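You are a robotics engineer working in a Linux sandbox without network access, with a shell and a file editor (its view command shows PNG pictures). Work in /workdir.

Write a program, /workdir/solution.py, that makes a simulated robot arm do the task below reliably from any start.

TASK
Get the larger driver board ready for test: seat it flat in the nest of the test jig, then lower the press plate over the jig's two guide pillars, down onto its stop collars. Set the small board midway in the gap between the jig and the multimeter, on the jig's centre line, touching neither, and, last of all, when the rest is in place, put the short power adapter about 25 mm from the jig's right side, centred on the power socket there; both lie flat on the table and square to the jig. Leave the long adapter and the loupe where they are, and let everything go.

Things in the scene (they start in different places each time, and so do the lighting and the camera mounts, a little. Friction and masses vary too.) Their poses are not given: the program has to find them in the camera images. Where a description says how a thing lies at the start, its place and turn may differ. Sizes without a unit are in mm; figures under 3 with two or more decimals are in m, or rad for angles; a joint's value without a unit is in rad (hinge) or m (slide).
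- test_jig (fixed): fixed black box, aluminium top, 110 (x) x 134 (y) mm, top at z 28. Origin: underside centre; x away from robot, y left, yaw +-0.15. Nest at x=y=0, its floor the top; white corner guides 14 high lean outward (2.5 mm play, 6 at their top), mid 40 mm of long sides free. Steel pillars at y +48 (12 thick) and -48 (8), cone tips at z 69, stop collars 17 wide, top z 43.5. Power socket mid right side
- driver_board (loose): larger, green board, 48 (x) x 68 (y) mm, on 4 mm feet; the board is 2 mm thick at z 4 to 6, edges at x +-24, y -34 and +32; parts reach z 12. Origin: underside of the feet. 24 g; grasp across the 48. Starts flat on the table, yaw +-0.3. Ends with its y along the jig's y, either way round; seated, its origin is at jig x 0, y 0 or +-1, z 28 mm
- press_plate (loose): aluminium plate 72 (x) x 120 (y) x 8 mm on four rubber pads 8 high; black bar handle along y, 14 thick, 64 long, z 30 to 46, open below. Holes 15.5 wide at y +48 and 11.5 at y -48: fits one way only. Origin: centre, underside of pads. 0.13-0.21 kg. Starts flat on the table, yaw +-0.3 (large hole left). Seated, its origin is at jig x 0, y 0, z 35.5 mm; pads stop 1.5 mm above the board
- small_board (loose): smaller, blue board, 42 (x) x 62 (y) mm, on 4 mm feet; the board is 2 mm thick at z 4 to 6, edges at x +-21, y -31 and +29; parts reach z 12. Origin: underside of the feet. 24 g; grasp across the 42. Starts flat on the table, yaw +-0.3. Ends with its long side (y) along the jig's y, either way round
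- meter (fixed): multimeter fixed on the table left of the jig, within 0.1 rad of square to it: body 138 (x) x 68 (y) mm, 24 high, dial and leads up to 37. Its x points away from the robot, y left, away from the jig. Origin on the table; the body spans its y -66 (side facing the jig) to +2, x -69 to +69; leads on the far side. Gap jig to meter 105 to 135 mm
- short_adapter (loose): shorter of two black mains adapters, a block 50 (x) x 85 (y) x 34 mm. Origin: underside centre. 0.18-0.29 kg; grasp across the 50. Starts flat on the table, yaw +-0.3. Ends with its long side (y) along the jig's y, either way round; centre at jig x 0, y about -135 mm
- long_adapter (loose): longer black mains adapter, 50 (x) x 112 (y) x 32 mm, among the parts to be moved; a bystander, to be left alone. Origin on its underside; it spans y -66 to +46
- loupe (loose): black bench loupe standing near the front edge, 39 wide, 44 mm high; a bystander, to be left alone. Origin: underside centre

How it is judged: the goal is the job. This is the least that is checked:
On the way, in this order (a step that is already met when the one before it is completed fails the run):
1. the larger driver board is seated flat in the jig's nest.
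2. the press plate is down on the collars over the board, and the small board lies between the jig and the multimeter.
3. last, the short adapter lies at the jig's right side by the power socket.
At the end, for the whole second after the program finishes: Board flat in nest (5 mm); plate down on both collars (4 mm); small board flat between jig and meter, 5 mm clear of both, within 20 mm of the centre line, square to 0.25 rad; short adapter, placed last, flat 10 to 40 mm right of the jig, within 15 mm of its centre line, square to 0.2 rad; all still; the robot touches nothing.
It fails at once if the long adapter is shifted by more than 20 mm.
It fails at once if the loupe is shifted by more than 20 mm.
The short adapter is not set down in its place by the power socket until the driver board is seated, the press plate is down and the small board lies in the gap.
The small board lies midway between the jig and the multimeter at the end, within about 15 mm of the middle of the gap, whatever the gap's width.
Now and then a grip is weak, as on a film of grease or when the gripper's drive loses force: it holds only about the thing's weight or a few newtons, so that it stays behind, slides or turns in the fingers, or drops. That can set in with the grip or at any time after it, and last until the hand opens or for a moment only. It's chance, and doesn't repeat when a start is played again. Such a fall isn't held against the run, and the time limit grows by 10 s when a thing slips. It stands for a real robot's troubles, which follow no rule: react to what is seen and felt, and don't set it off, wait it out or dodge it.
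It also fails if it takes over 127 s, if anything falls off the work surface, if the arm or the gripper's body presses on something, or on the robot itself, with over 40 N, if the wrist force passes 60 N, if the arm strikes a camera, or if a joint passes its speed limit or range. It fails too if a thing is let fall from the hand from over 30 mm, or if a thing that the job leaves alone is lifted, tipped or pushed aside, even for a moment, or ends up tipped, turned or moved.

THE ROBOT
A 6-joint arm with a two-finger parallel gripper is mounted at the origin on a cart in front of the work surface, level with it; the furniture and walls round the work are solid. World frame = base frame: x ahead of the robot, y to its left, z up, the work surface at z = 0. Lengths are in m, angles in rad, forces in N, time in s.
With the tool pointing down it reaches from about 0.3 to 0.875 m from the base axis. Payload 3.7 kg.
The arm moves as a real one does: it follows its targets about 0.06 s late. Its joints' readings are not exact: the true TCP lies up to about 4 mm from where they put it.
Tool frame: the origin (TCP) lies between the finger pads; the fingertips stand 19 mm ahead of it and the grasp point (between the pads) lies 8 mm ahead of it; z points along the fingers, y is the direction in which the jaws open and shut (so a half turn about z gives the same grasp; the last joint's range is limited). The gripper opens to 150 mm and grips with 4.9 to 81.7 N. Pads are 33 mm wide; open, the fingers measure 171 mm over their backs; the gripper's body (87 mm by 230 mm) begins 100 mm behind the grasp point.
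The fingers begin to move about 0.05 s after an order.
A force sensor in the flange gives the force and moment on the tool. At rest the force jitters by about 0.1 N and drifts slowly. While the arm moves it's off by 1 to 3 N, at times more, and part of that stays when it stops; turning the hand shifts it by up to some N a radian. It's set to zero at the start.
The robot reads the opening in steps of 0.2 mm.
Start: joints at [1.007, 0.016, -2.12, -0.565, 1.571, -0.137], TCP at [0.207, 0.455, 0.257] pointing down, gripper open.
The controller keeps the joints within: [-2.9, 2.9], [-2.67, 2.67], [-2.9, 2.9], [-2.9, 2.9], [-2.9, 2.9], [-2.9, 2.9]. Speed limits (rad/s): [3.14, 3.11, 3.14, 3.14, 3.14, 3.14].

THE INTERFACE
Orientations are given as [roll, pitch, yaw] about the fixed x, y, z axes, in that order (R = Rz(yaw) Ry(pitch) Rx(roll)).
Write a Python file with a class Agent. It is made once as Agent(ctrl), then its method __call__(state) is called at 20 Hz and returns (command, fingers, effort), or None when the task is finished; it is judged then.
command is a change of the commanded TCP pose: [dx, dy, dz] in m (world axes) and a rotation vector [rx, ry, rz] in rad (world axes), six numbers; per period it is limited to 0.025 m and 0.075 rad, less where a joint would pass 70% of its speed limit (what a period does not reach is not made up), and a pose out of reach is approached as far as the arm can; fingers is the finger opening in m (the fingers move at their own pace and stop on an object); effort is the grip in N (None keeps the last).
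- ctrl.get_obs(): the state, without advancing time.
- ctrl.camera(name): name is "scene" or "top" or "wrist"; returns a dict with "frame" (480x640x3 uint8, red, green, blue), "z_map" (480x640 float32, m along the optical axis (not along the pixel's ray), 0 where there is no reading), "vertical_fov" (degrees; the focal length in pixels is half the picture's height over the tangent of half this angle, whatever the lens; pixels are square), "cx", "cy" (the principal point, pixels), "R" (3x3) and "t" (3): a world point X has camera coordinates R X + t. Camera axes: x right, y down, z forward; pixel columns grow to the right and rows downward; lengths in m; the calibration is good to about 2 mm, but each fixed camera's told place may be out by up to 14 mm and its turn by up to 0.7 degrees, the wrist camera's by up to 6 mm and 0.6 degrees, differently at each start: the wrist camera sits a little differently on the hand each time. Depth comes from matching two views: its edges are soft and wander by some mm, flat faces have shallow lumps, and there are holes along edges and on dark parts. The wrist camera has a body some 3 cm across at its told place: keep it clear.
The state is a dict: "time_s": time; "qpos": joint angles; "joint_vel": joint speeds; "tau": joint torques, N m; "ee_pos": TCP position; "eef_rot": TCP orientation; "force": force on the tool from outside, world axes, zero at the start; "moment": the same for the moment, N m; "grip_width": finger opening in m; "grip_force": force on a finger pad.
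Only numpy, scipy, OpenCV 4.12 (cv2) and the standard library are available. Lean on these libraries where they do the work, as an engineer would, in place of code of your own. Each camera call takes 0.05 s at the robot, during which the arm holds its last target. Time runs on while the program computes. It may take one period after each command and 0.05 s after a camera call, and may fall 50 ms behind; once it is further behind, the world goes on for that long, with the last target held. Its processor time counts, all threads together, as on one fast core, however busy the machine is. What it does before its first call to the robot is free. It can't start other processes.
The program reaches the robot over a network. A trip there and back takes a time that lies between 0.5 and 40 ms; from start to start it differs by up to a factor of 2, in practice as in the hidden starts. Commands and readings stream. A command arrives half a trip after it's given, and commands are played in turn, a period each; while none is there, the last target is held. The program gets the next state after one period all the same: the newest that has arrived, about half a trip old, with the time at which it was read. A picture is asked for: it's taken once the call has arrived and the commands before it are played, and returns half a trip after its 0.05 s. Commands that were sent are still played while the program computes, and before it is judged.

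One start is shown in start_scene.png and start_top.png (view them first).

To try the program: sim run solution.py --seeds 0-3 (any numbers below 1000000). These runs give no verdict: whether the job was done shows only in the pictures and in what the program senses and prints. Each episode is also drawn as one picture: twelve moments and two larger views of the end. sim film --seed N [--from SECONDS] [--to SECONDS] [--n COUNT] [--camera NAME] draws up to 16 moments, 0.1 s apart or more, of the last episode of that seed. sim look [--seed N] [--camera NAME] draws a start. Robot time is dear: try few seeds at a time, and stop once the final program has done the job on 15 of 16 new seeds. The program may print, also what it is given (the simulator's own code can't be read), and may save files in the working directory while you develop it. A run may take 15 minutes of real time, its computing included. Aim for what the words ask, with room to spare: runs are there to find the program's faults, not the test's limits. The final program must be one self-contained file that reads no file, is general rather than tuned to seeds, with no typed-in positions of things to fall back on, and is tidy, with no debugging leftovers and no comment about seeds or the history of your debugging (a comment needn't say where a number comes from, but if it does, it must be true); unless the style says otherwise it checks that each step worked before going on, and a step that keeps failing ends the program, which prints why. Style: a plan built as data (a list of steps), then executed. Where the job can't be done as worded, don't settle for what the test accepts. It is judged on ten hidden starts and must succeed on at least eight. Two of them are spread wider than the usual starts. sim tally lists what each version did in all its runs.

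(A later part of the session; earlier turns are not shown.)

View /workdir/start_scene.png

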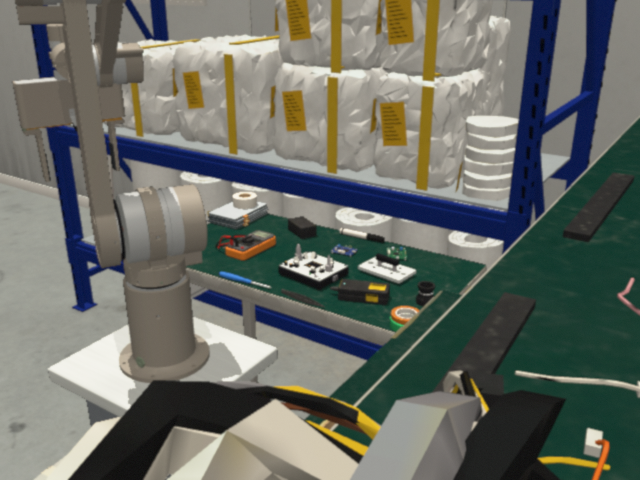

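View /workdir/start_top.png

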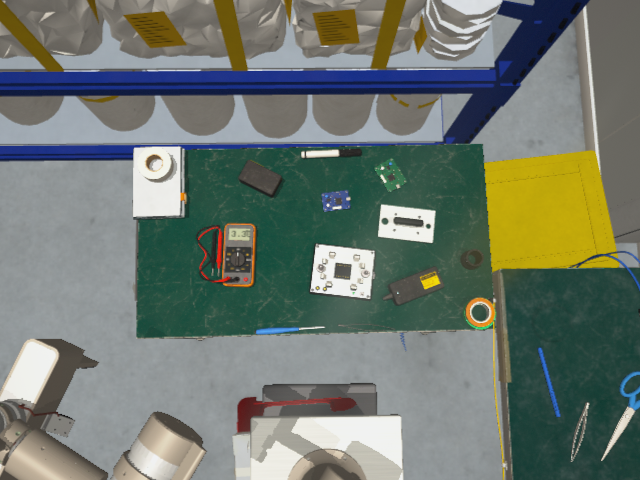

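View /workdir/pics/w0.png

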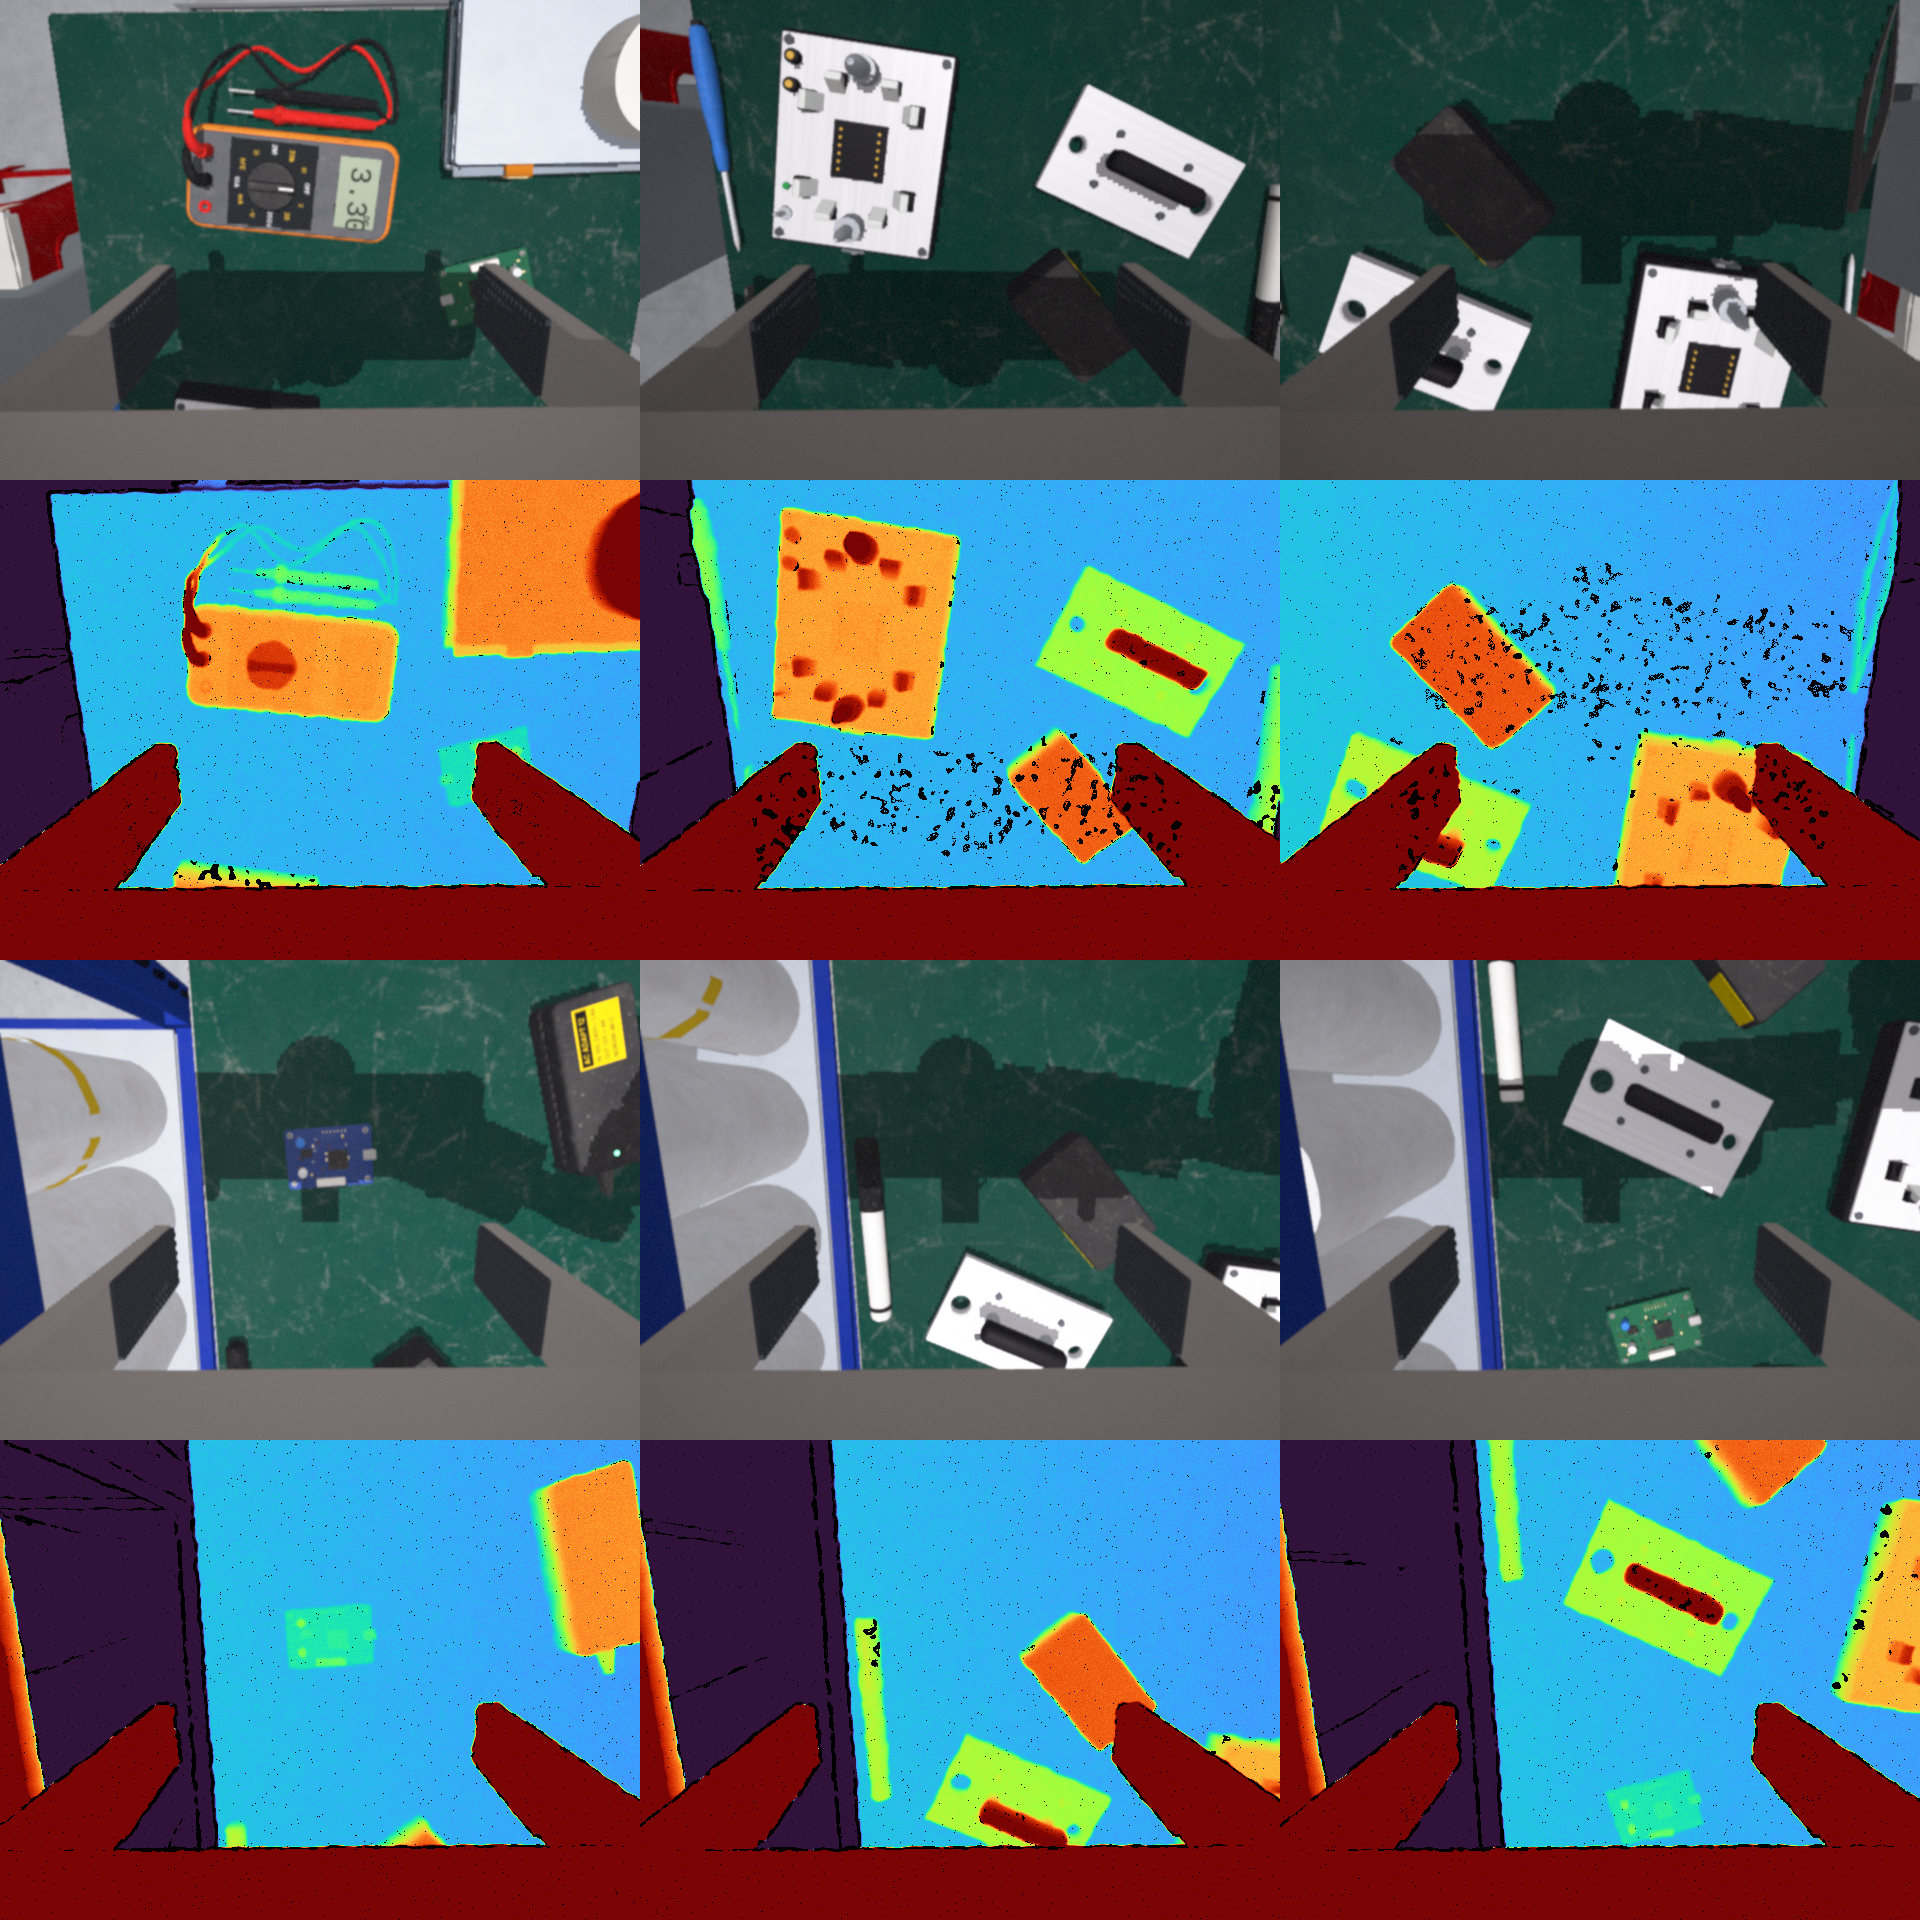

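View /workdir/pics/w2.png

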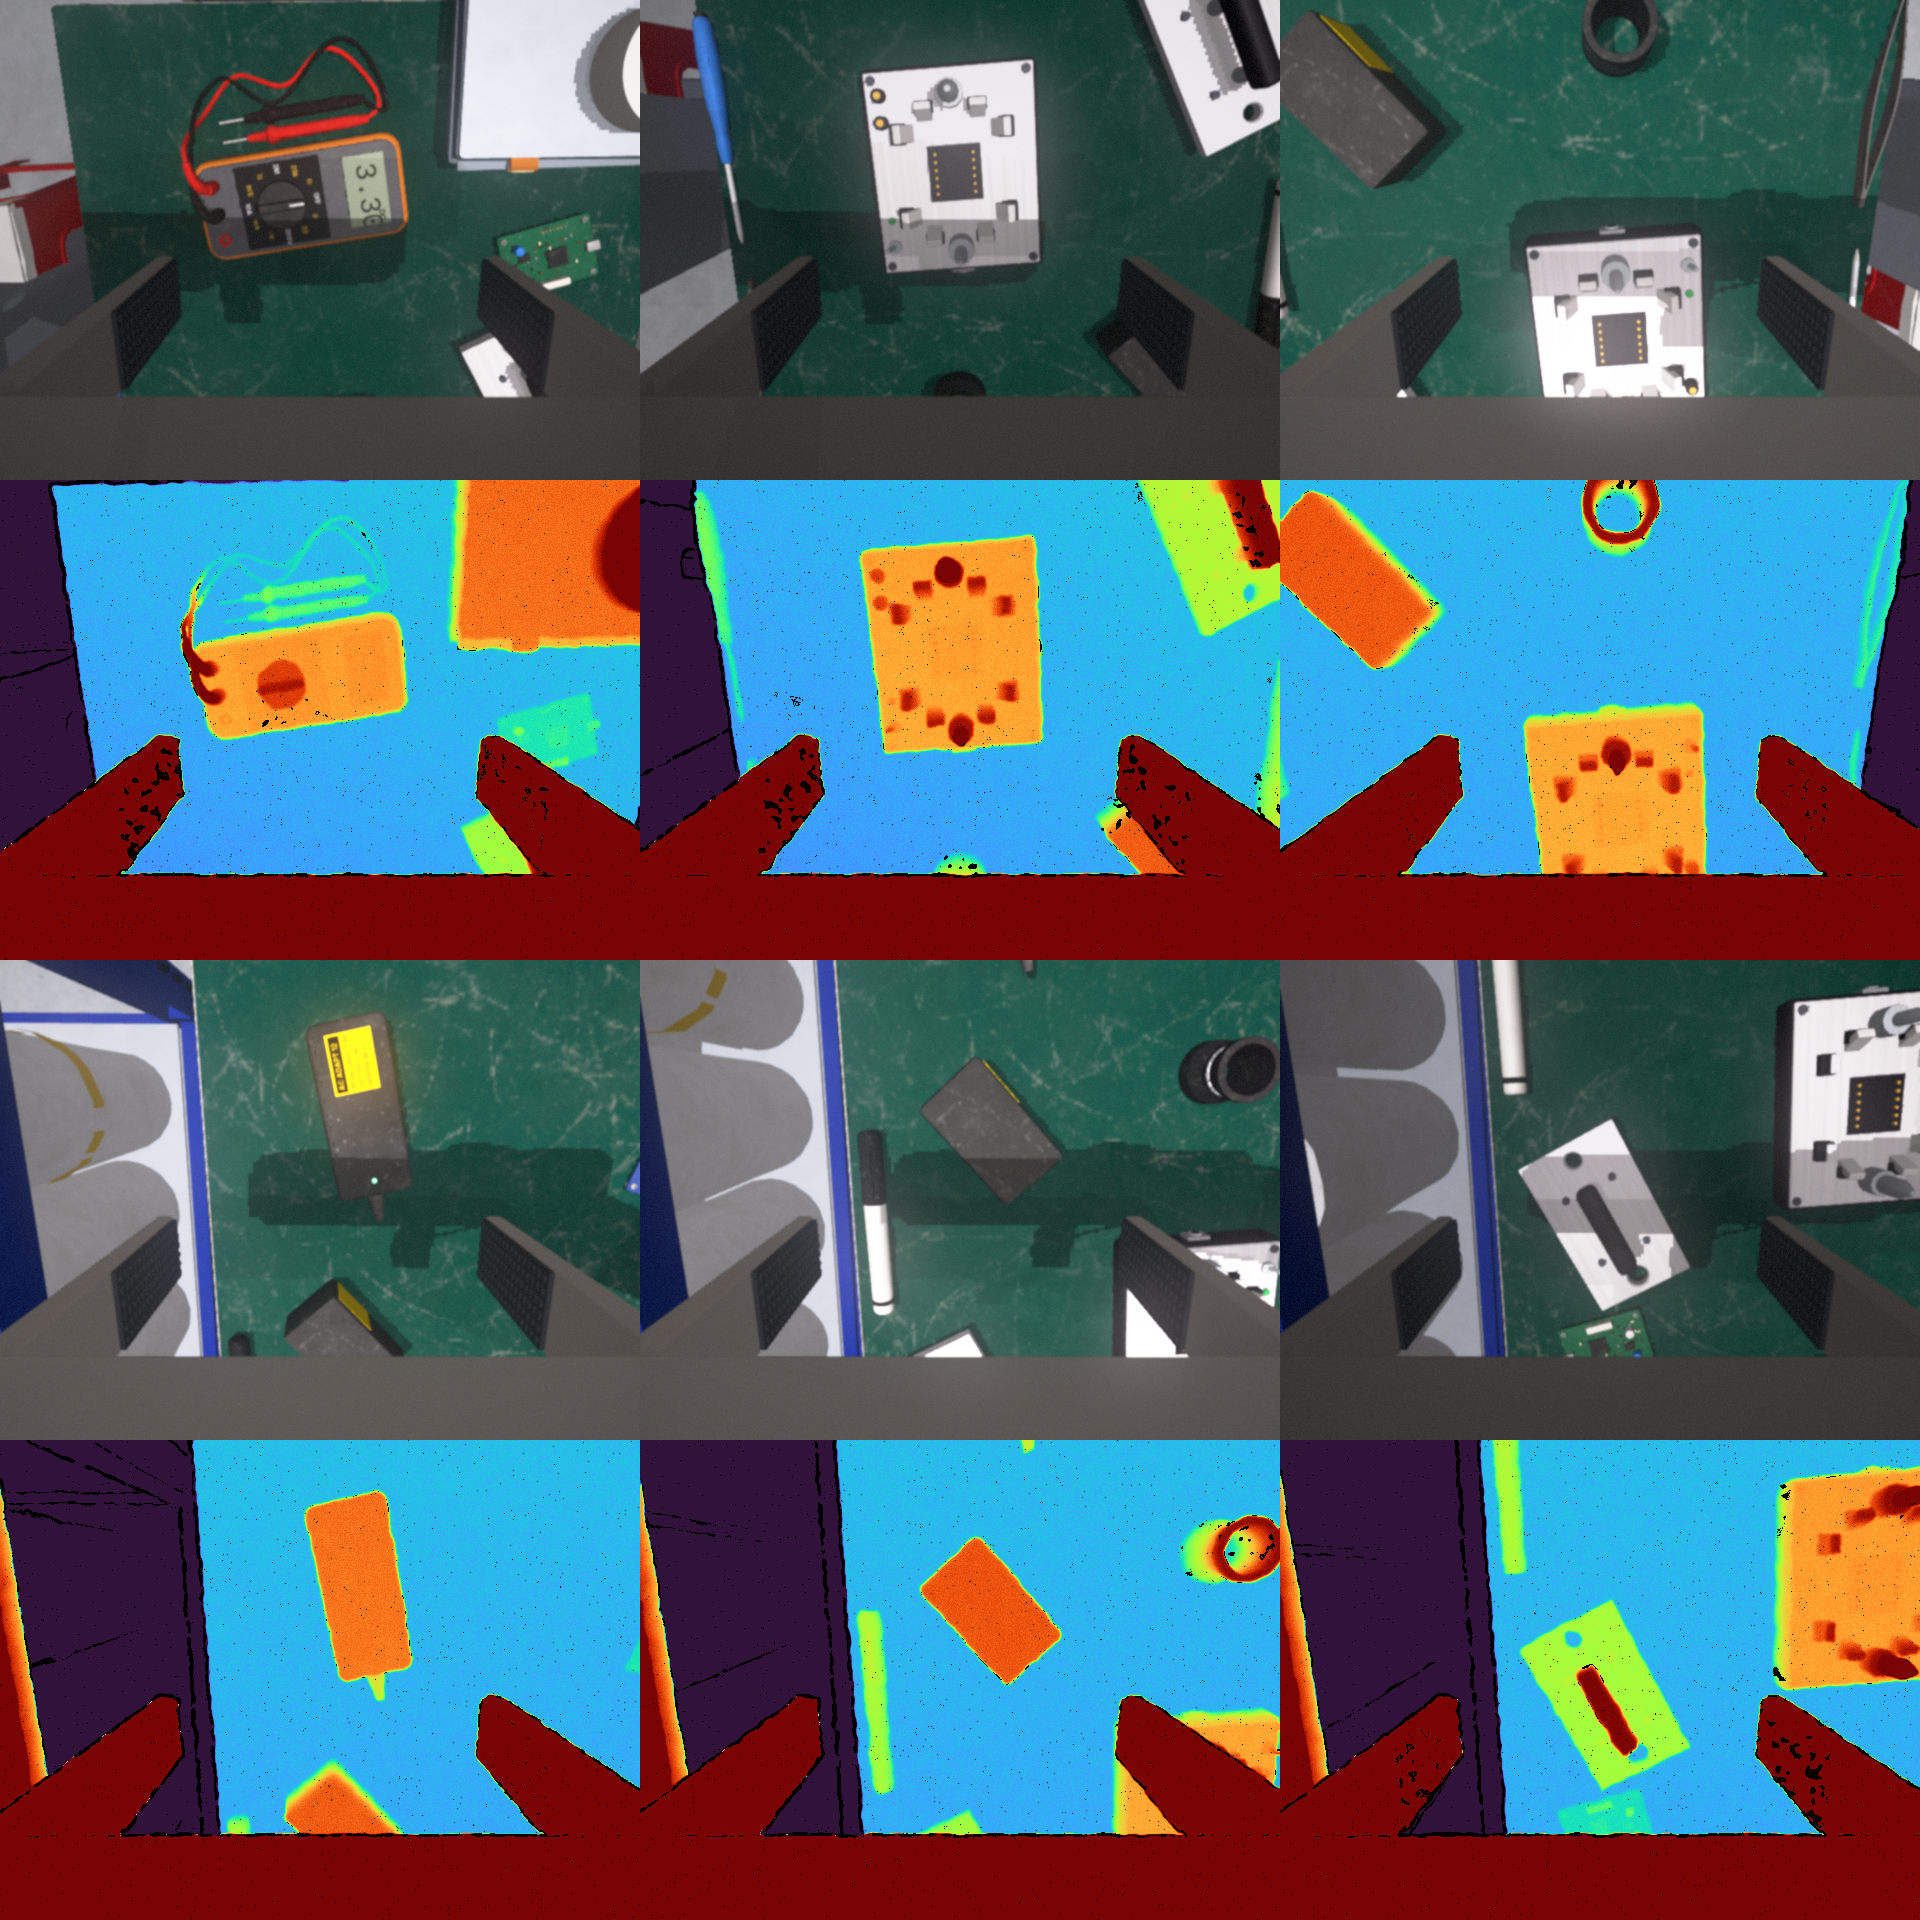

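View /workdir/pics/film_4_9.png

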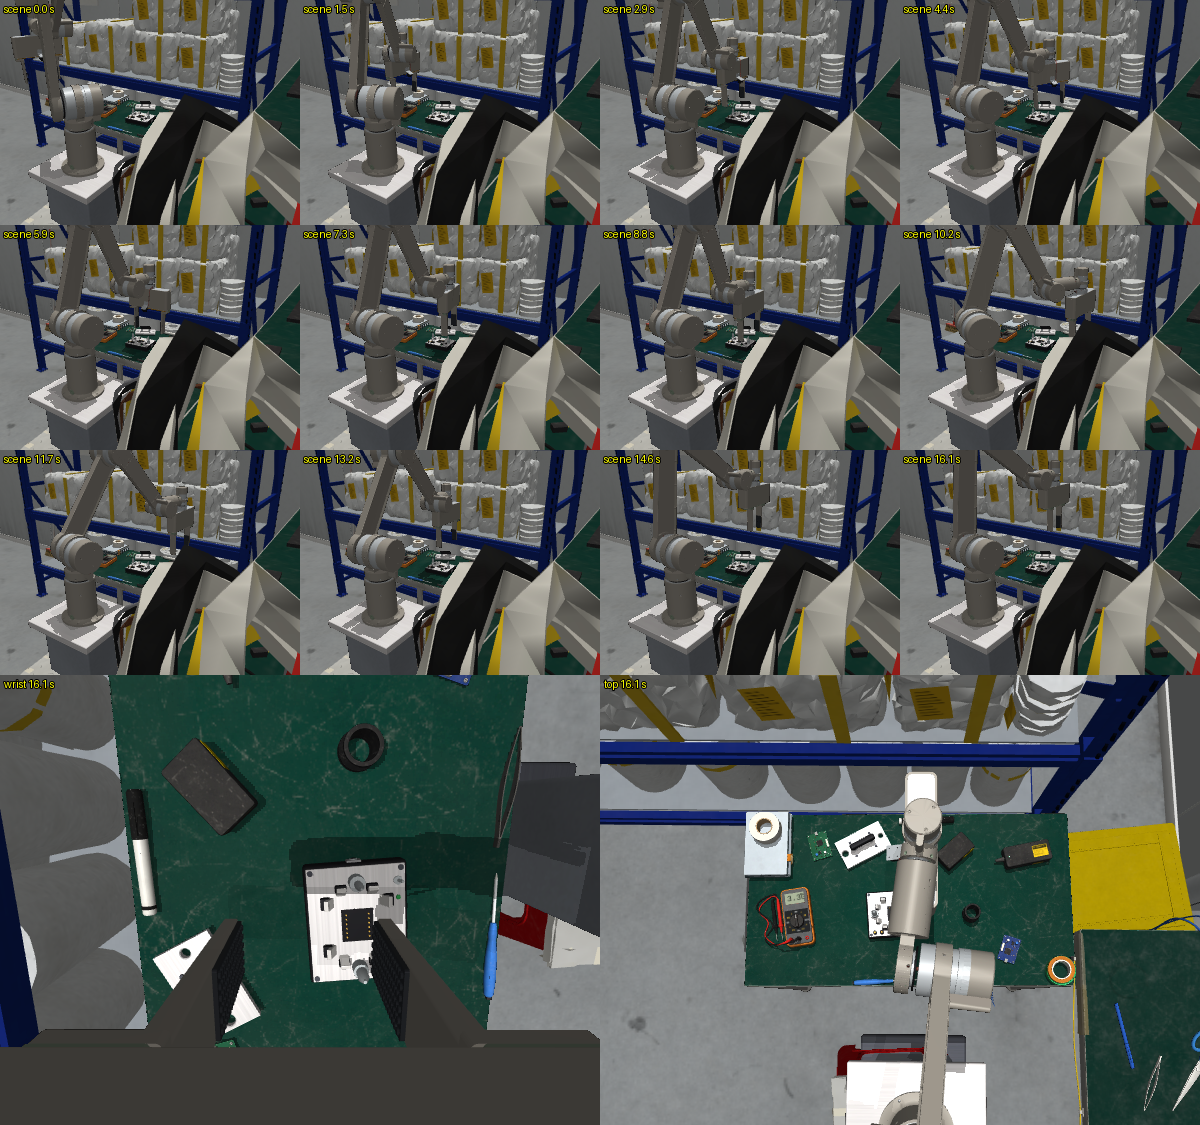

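```bash
cd /workdir; mkdir -p looks; for s in $(seq 19 78); do f=$(sim look --seed $s --camera top | awk '{print $2}'); mv $f looks/s$s.png; done; python3 -c "
import cv2,numpy as np
for j in range(3):
  im=[]
  for s in range(19+20*j,39+20*j):
    i=cv2.imread('looks/s%d.png'%s)[115:350,115:515].copy(); cv2.putText(i,str(s),(5,225),0,.7,(0,0,255),2); im.append(i)
  cv2.imwrite('pics/m%d.png'%j,np.vstack([np.hstack(im[k*4:k*4+4]) for k in range(5)]))
"
```

View /workdir/pics/m0.png

View /workdir/pics/m1.png

View /workdir/pics/m2.png

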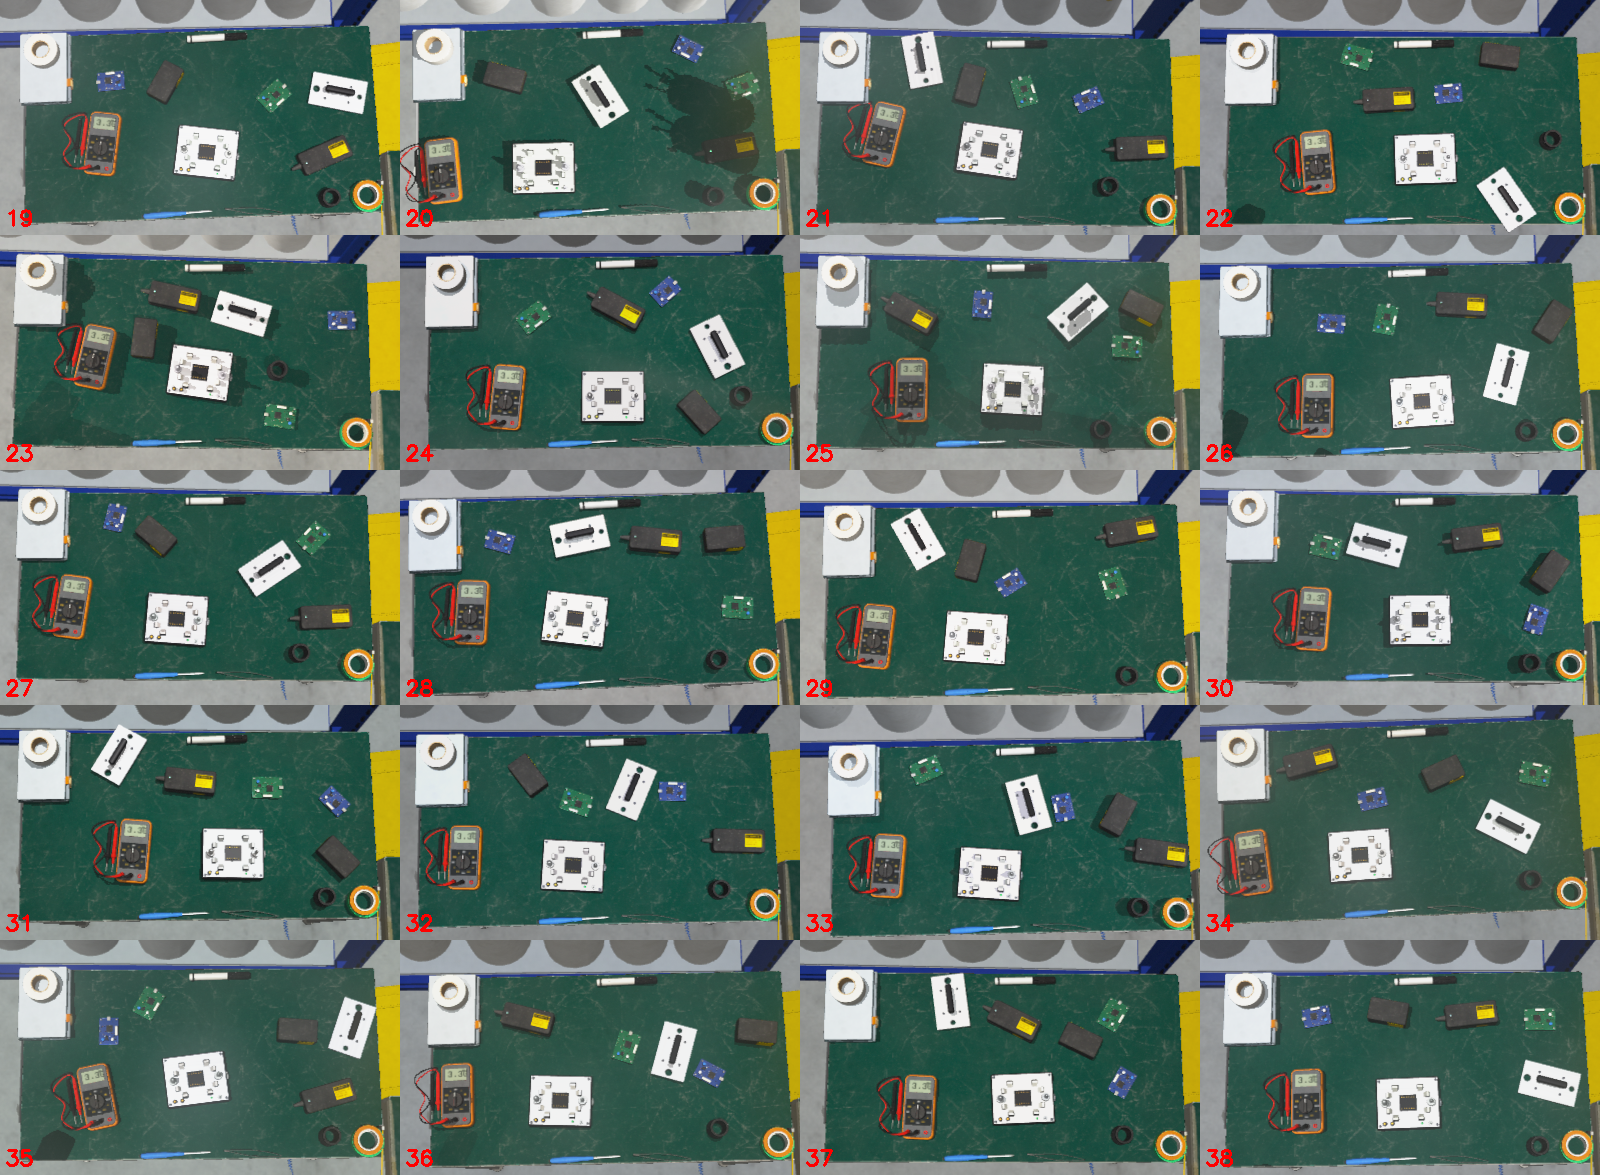

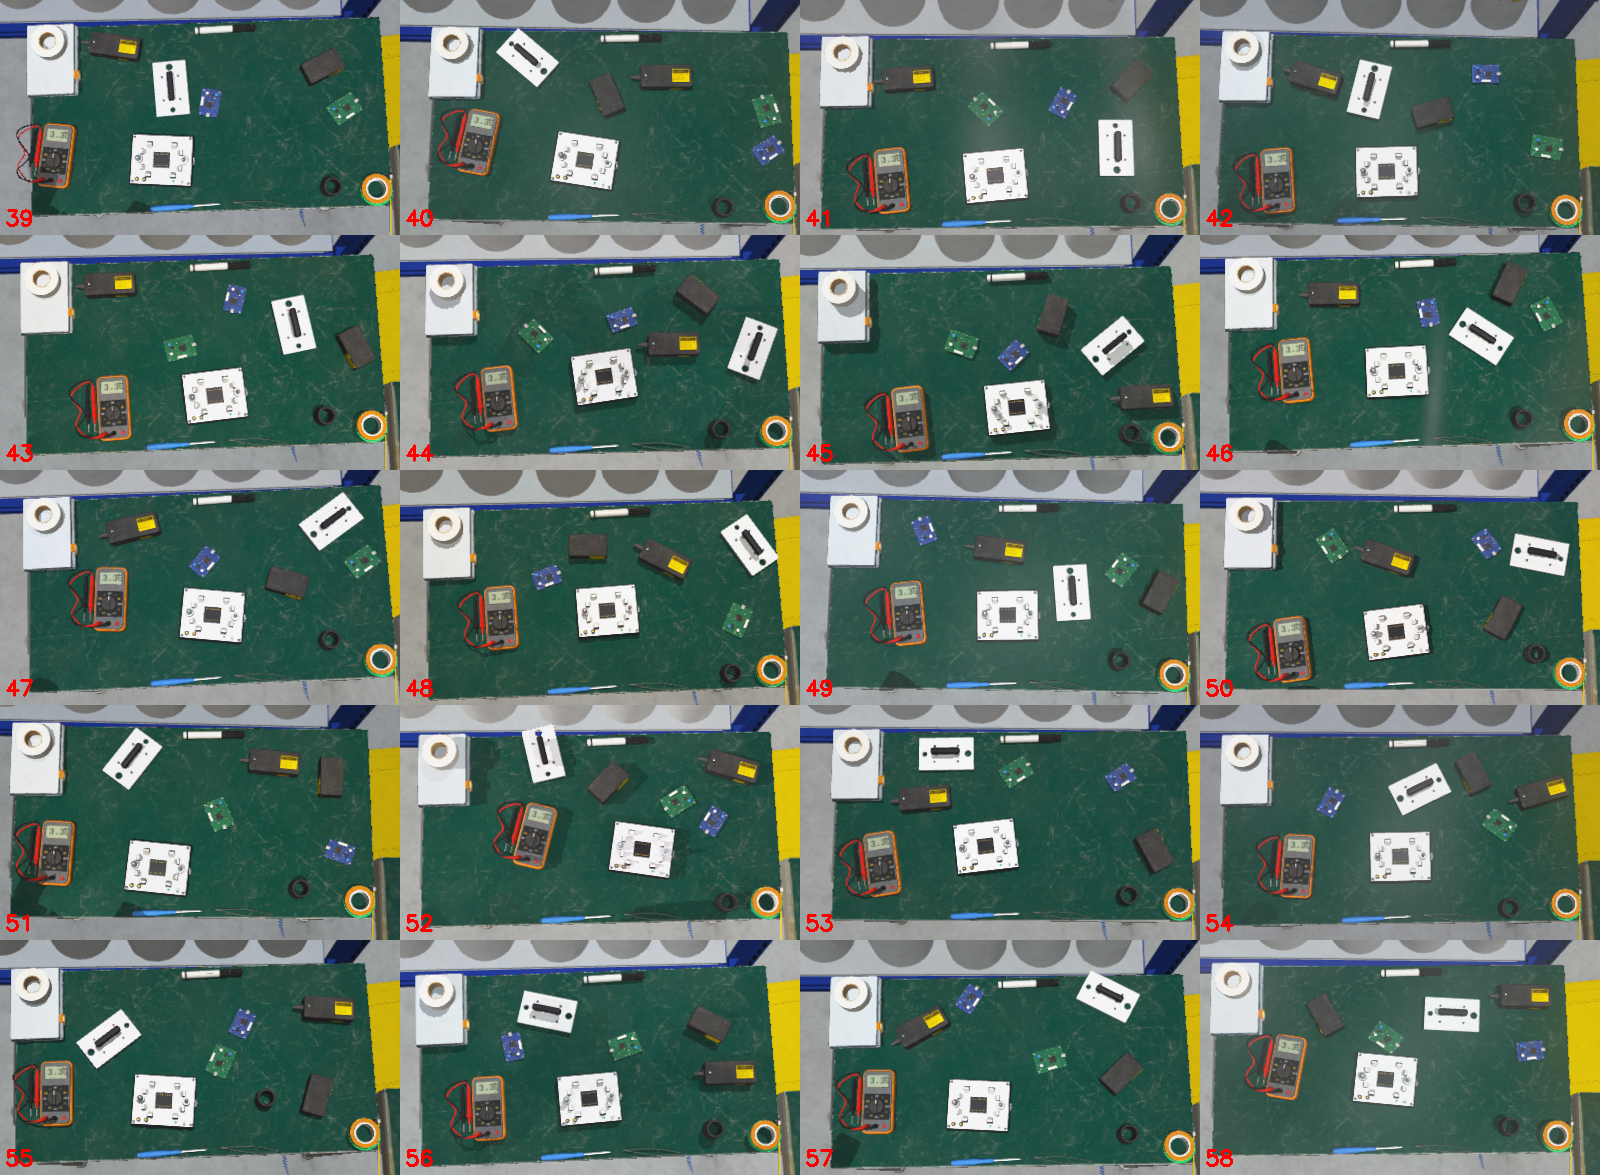

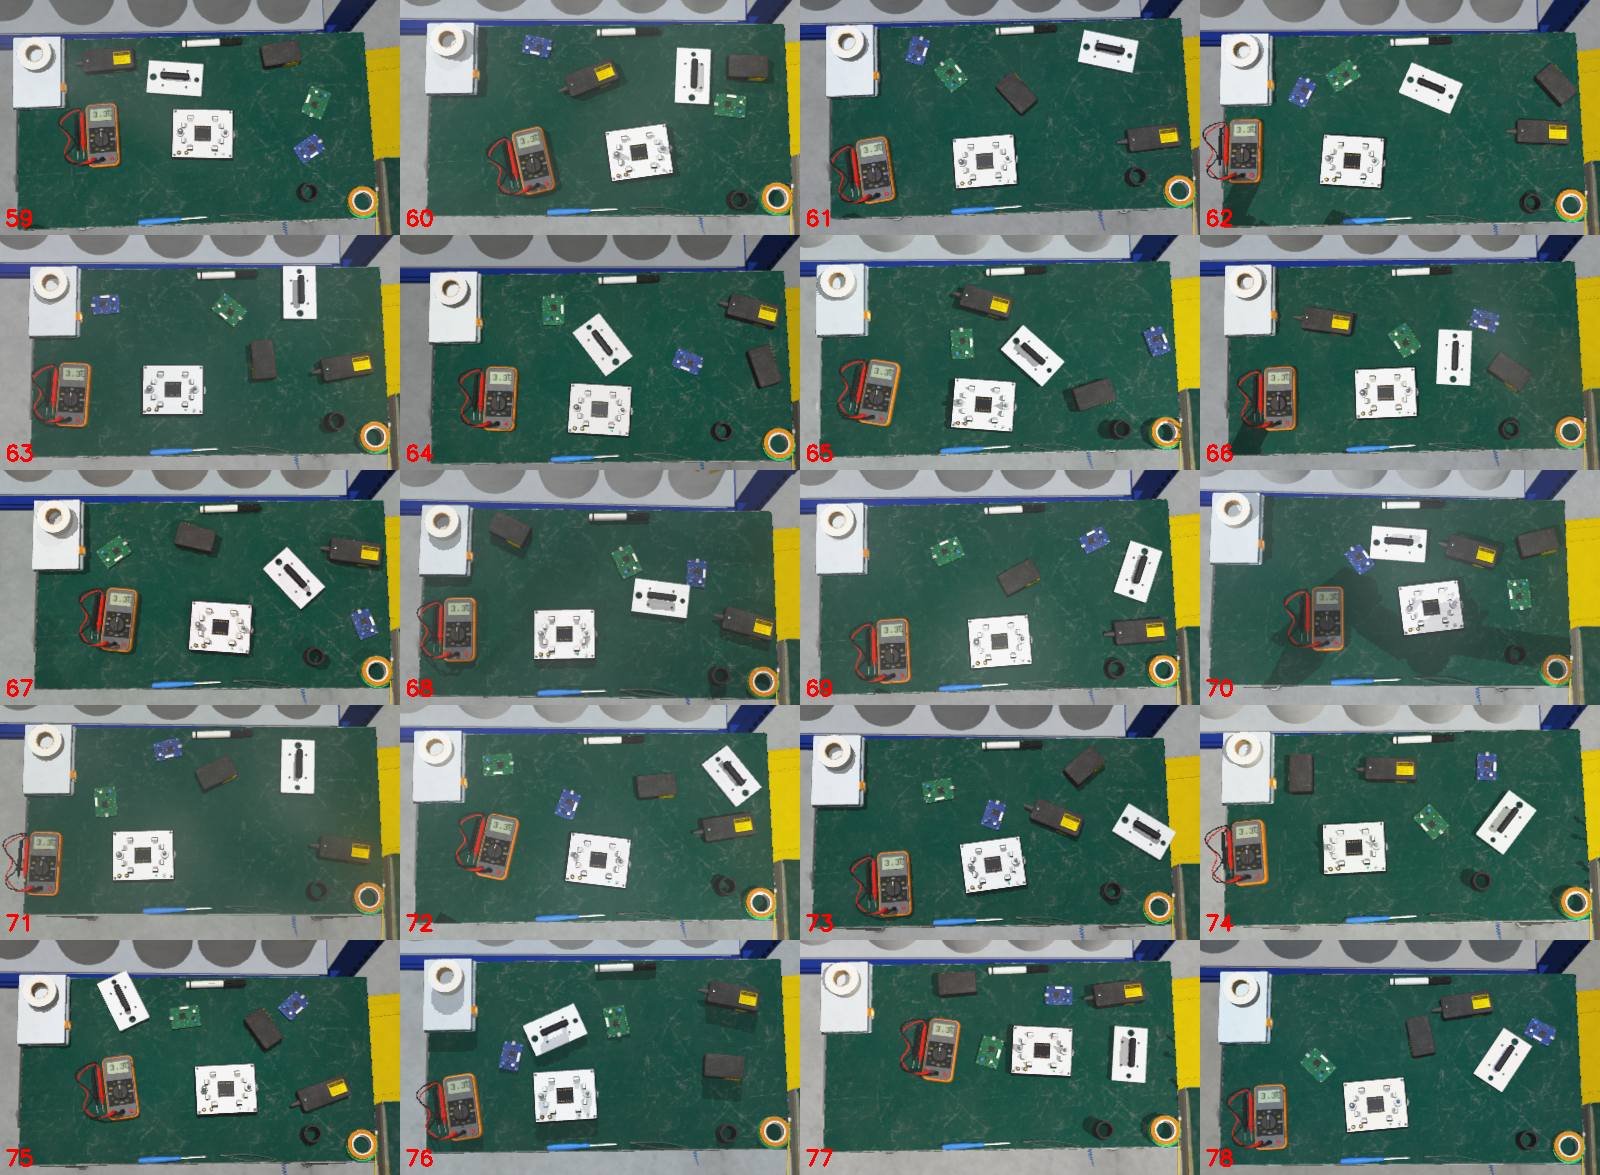

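```bash
cd /workdir; cat > show2.py <<'E'
import pickle,glob,cv2,numpy as np
np.set_printoptions(precision=1,suppress=True,linewidth=200)
fn=sorted(glob.glob('data/q*'))
def cloud(c):
    z=c['z_map'];f=240/np.tan(np.radians(c['vertical_fov']/2))
    v,u=np.mgrid[:480,:640]
    return (np.dstack([(u-c['cx'])/f*z,(v-c['cy'])/f*z,z])-c['t'])@c['R']
out=[]
for k,i,(u,v) in [(0,3,(225,145)),(0,3,(500,170)),(0,8,(330,195)),(2,3,(312,165)),(2,9,(350,170)),(0,10,(385,365))]:
    c=pickle.load(open(fn[k],'rb'))[0][i];W=cloud(c)
    sl=np.s_[max(v-120,0):v+120,u-120:u+120]
    im=cv2.resize(c['frame'][sl][...,::-1],None,fx=3,fy=3,interpolation=cv2.INTER_CUBIC)
    h=W[...,2].copy();h[c['z_map']==0]=np.nan;h=h[sl];h0=np.nanpercentile(h,20)
    top={0:.028,1:.016,2:.006,3:.028,4:.034,5:.006}[len(out)]
    hh=cv2.resize(np.nan_to_num(h-h0).astype('f4'),None,fx=3,fy=3)
    im=np.clip(im*1.3,0,255).astype('u1')
    cs,_=cv2.findContours((hh>top/2).astype('u1'),cv2.RETR_LIST,cv2.CHAIN_APPROX_NONE);cv2.drawContours(im,[x for x in cs if len(x)>40],-1,(0,0,255),1)
    o=np.zeros((720,720,3),'u1');o[:im.shape[0],:im.shape[1]]=im;out.append(o)
    r=h[len(h)//2+20]*1000;e=np.flatnonzero(np.diff((np.nan_to_num(r,nan=h0*1e3)>(h0+top/2)*1e3).astype(int)))
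    for j in (e[0],e[-1]): print(r[max(j-6,0):j+8],c['frame'][sl][len(h)//2+20,max(j-6,0):j+8,1])
cv2.imwrite('pics/t.png',np.vstack([np.hstack(out[:3]),np.hstack(out[3:])]))
E
python3 show2.py
```

View /workdir/pics/t.png

```text
[ 4.8  4.2  4.4  6.3  5.   6.5 11.2 21.2 28.7 31.8 31.4 31.6 32.7 31.8] [ 63  55  59  63  62  64  73 115 185 223 230 231 231 232]
[32.6 30.8 29.9 28.5 28.9 26.5 21.6 16.   8.4  6.   3.7  3.5  3.7  3.8] [239 223 154  80  40  24  24  27  34  44  58  55  61  66]
[ 2.2  3.5  4.4  2.8  6.7  7.1  8.9 13.3 16.6 17.6 18.8 20.  19.8  nan] [ 43  63  82 110 143 177 201 221 230 234 238 238 238 238]
[19.3 20.6 19.4 21.3 19.1 17.9 13.   7.6  4.4  4.2  3.3  2.6  2.9  3.9] [225 224 222 225 222 217 184 128  75  60  54  58  61  56]
[5.8 5.1 5.3 4.5 5.6 5.6 4.9 7.1 5.2 6.  4.3 6.  5.8 6.7] [54 60 55 57 58 52 56 57 55 54 58 53 58 52]
[ 9.2 11.4  9.9 10.4 11.1  8.7  7.2  4.5  4.3  4.8  4.8  4.4  6.2  6.3] [100  97  90  72  60  57  62  64  62  64  63  61  60  56]
[ 3.7  3.5  4.   3.1  4.6  5.6 10.7 18.6 23.9 27.2 29.1 30.9 31.6 31.8] [ 71  71  73  72  68  63  61  60  66  99 162 207 223 225]
[32.9 32.  32.4 30.5 29.2 26.5 18.3  8.9  4.1  3.1  4.5  4.4  3.5  3.7] [232 226 198 138  77  68  68  76  73  77  77  75  77  78]
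[21.2 20.9 22.  20.1 20.3 19.9 20.4 18.5] [59 61 59 61 55 56 53 53]
[37.7 39.  38.2 37.5 36.3 31.3 24.6 15.5  8.3  5.6  5.8  4.3  5.   4.3] [82 83 80 84 78 66 52 58 62 66 65 67 66 69]
[nan 5.9 6.7 6.  5.8 6.9 6.2 7.5 5.7 5.3 6.  5.1 4.7 6. ] [76 76 79 75 80 74 79 80 80 79 77 79 83 83]
[10.8 11.5 10.9 10.1  9.9  9.2  7.5  5.5  3.7  5.9  3.1  3.   3.9  4.5] [154 152 145 128 110 100  83  78  81  80  81  80  80  80]
```

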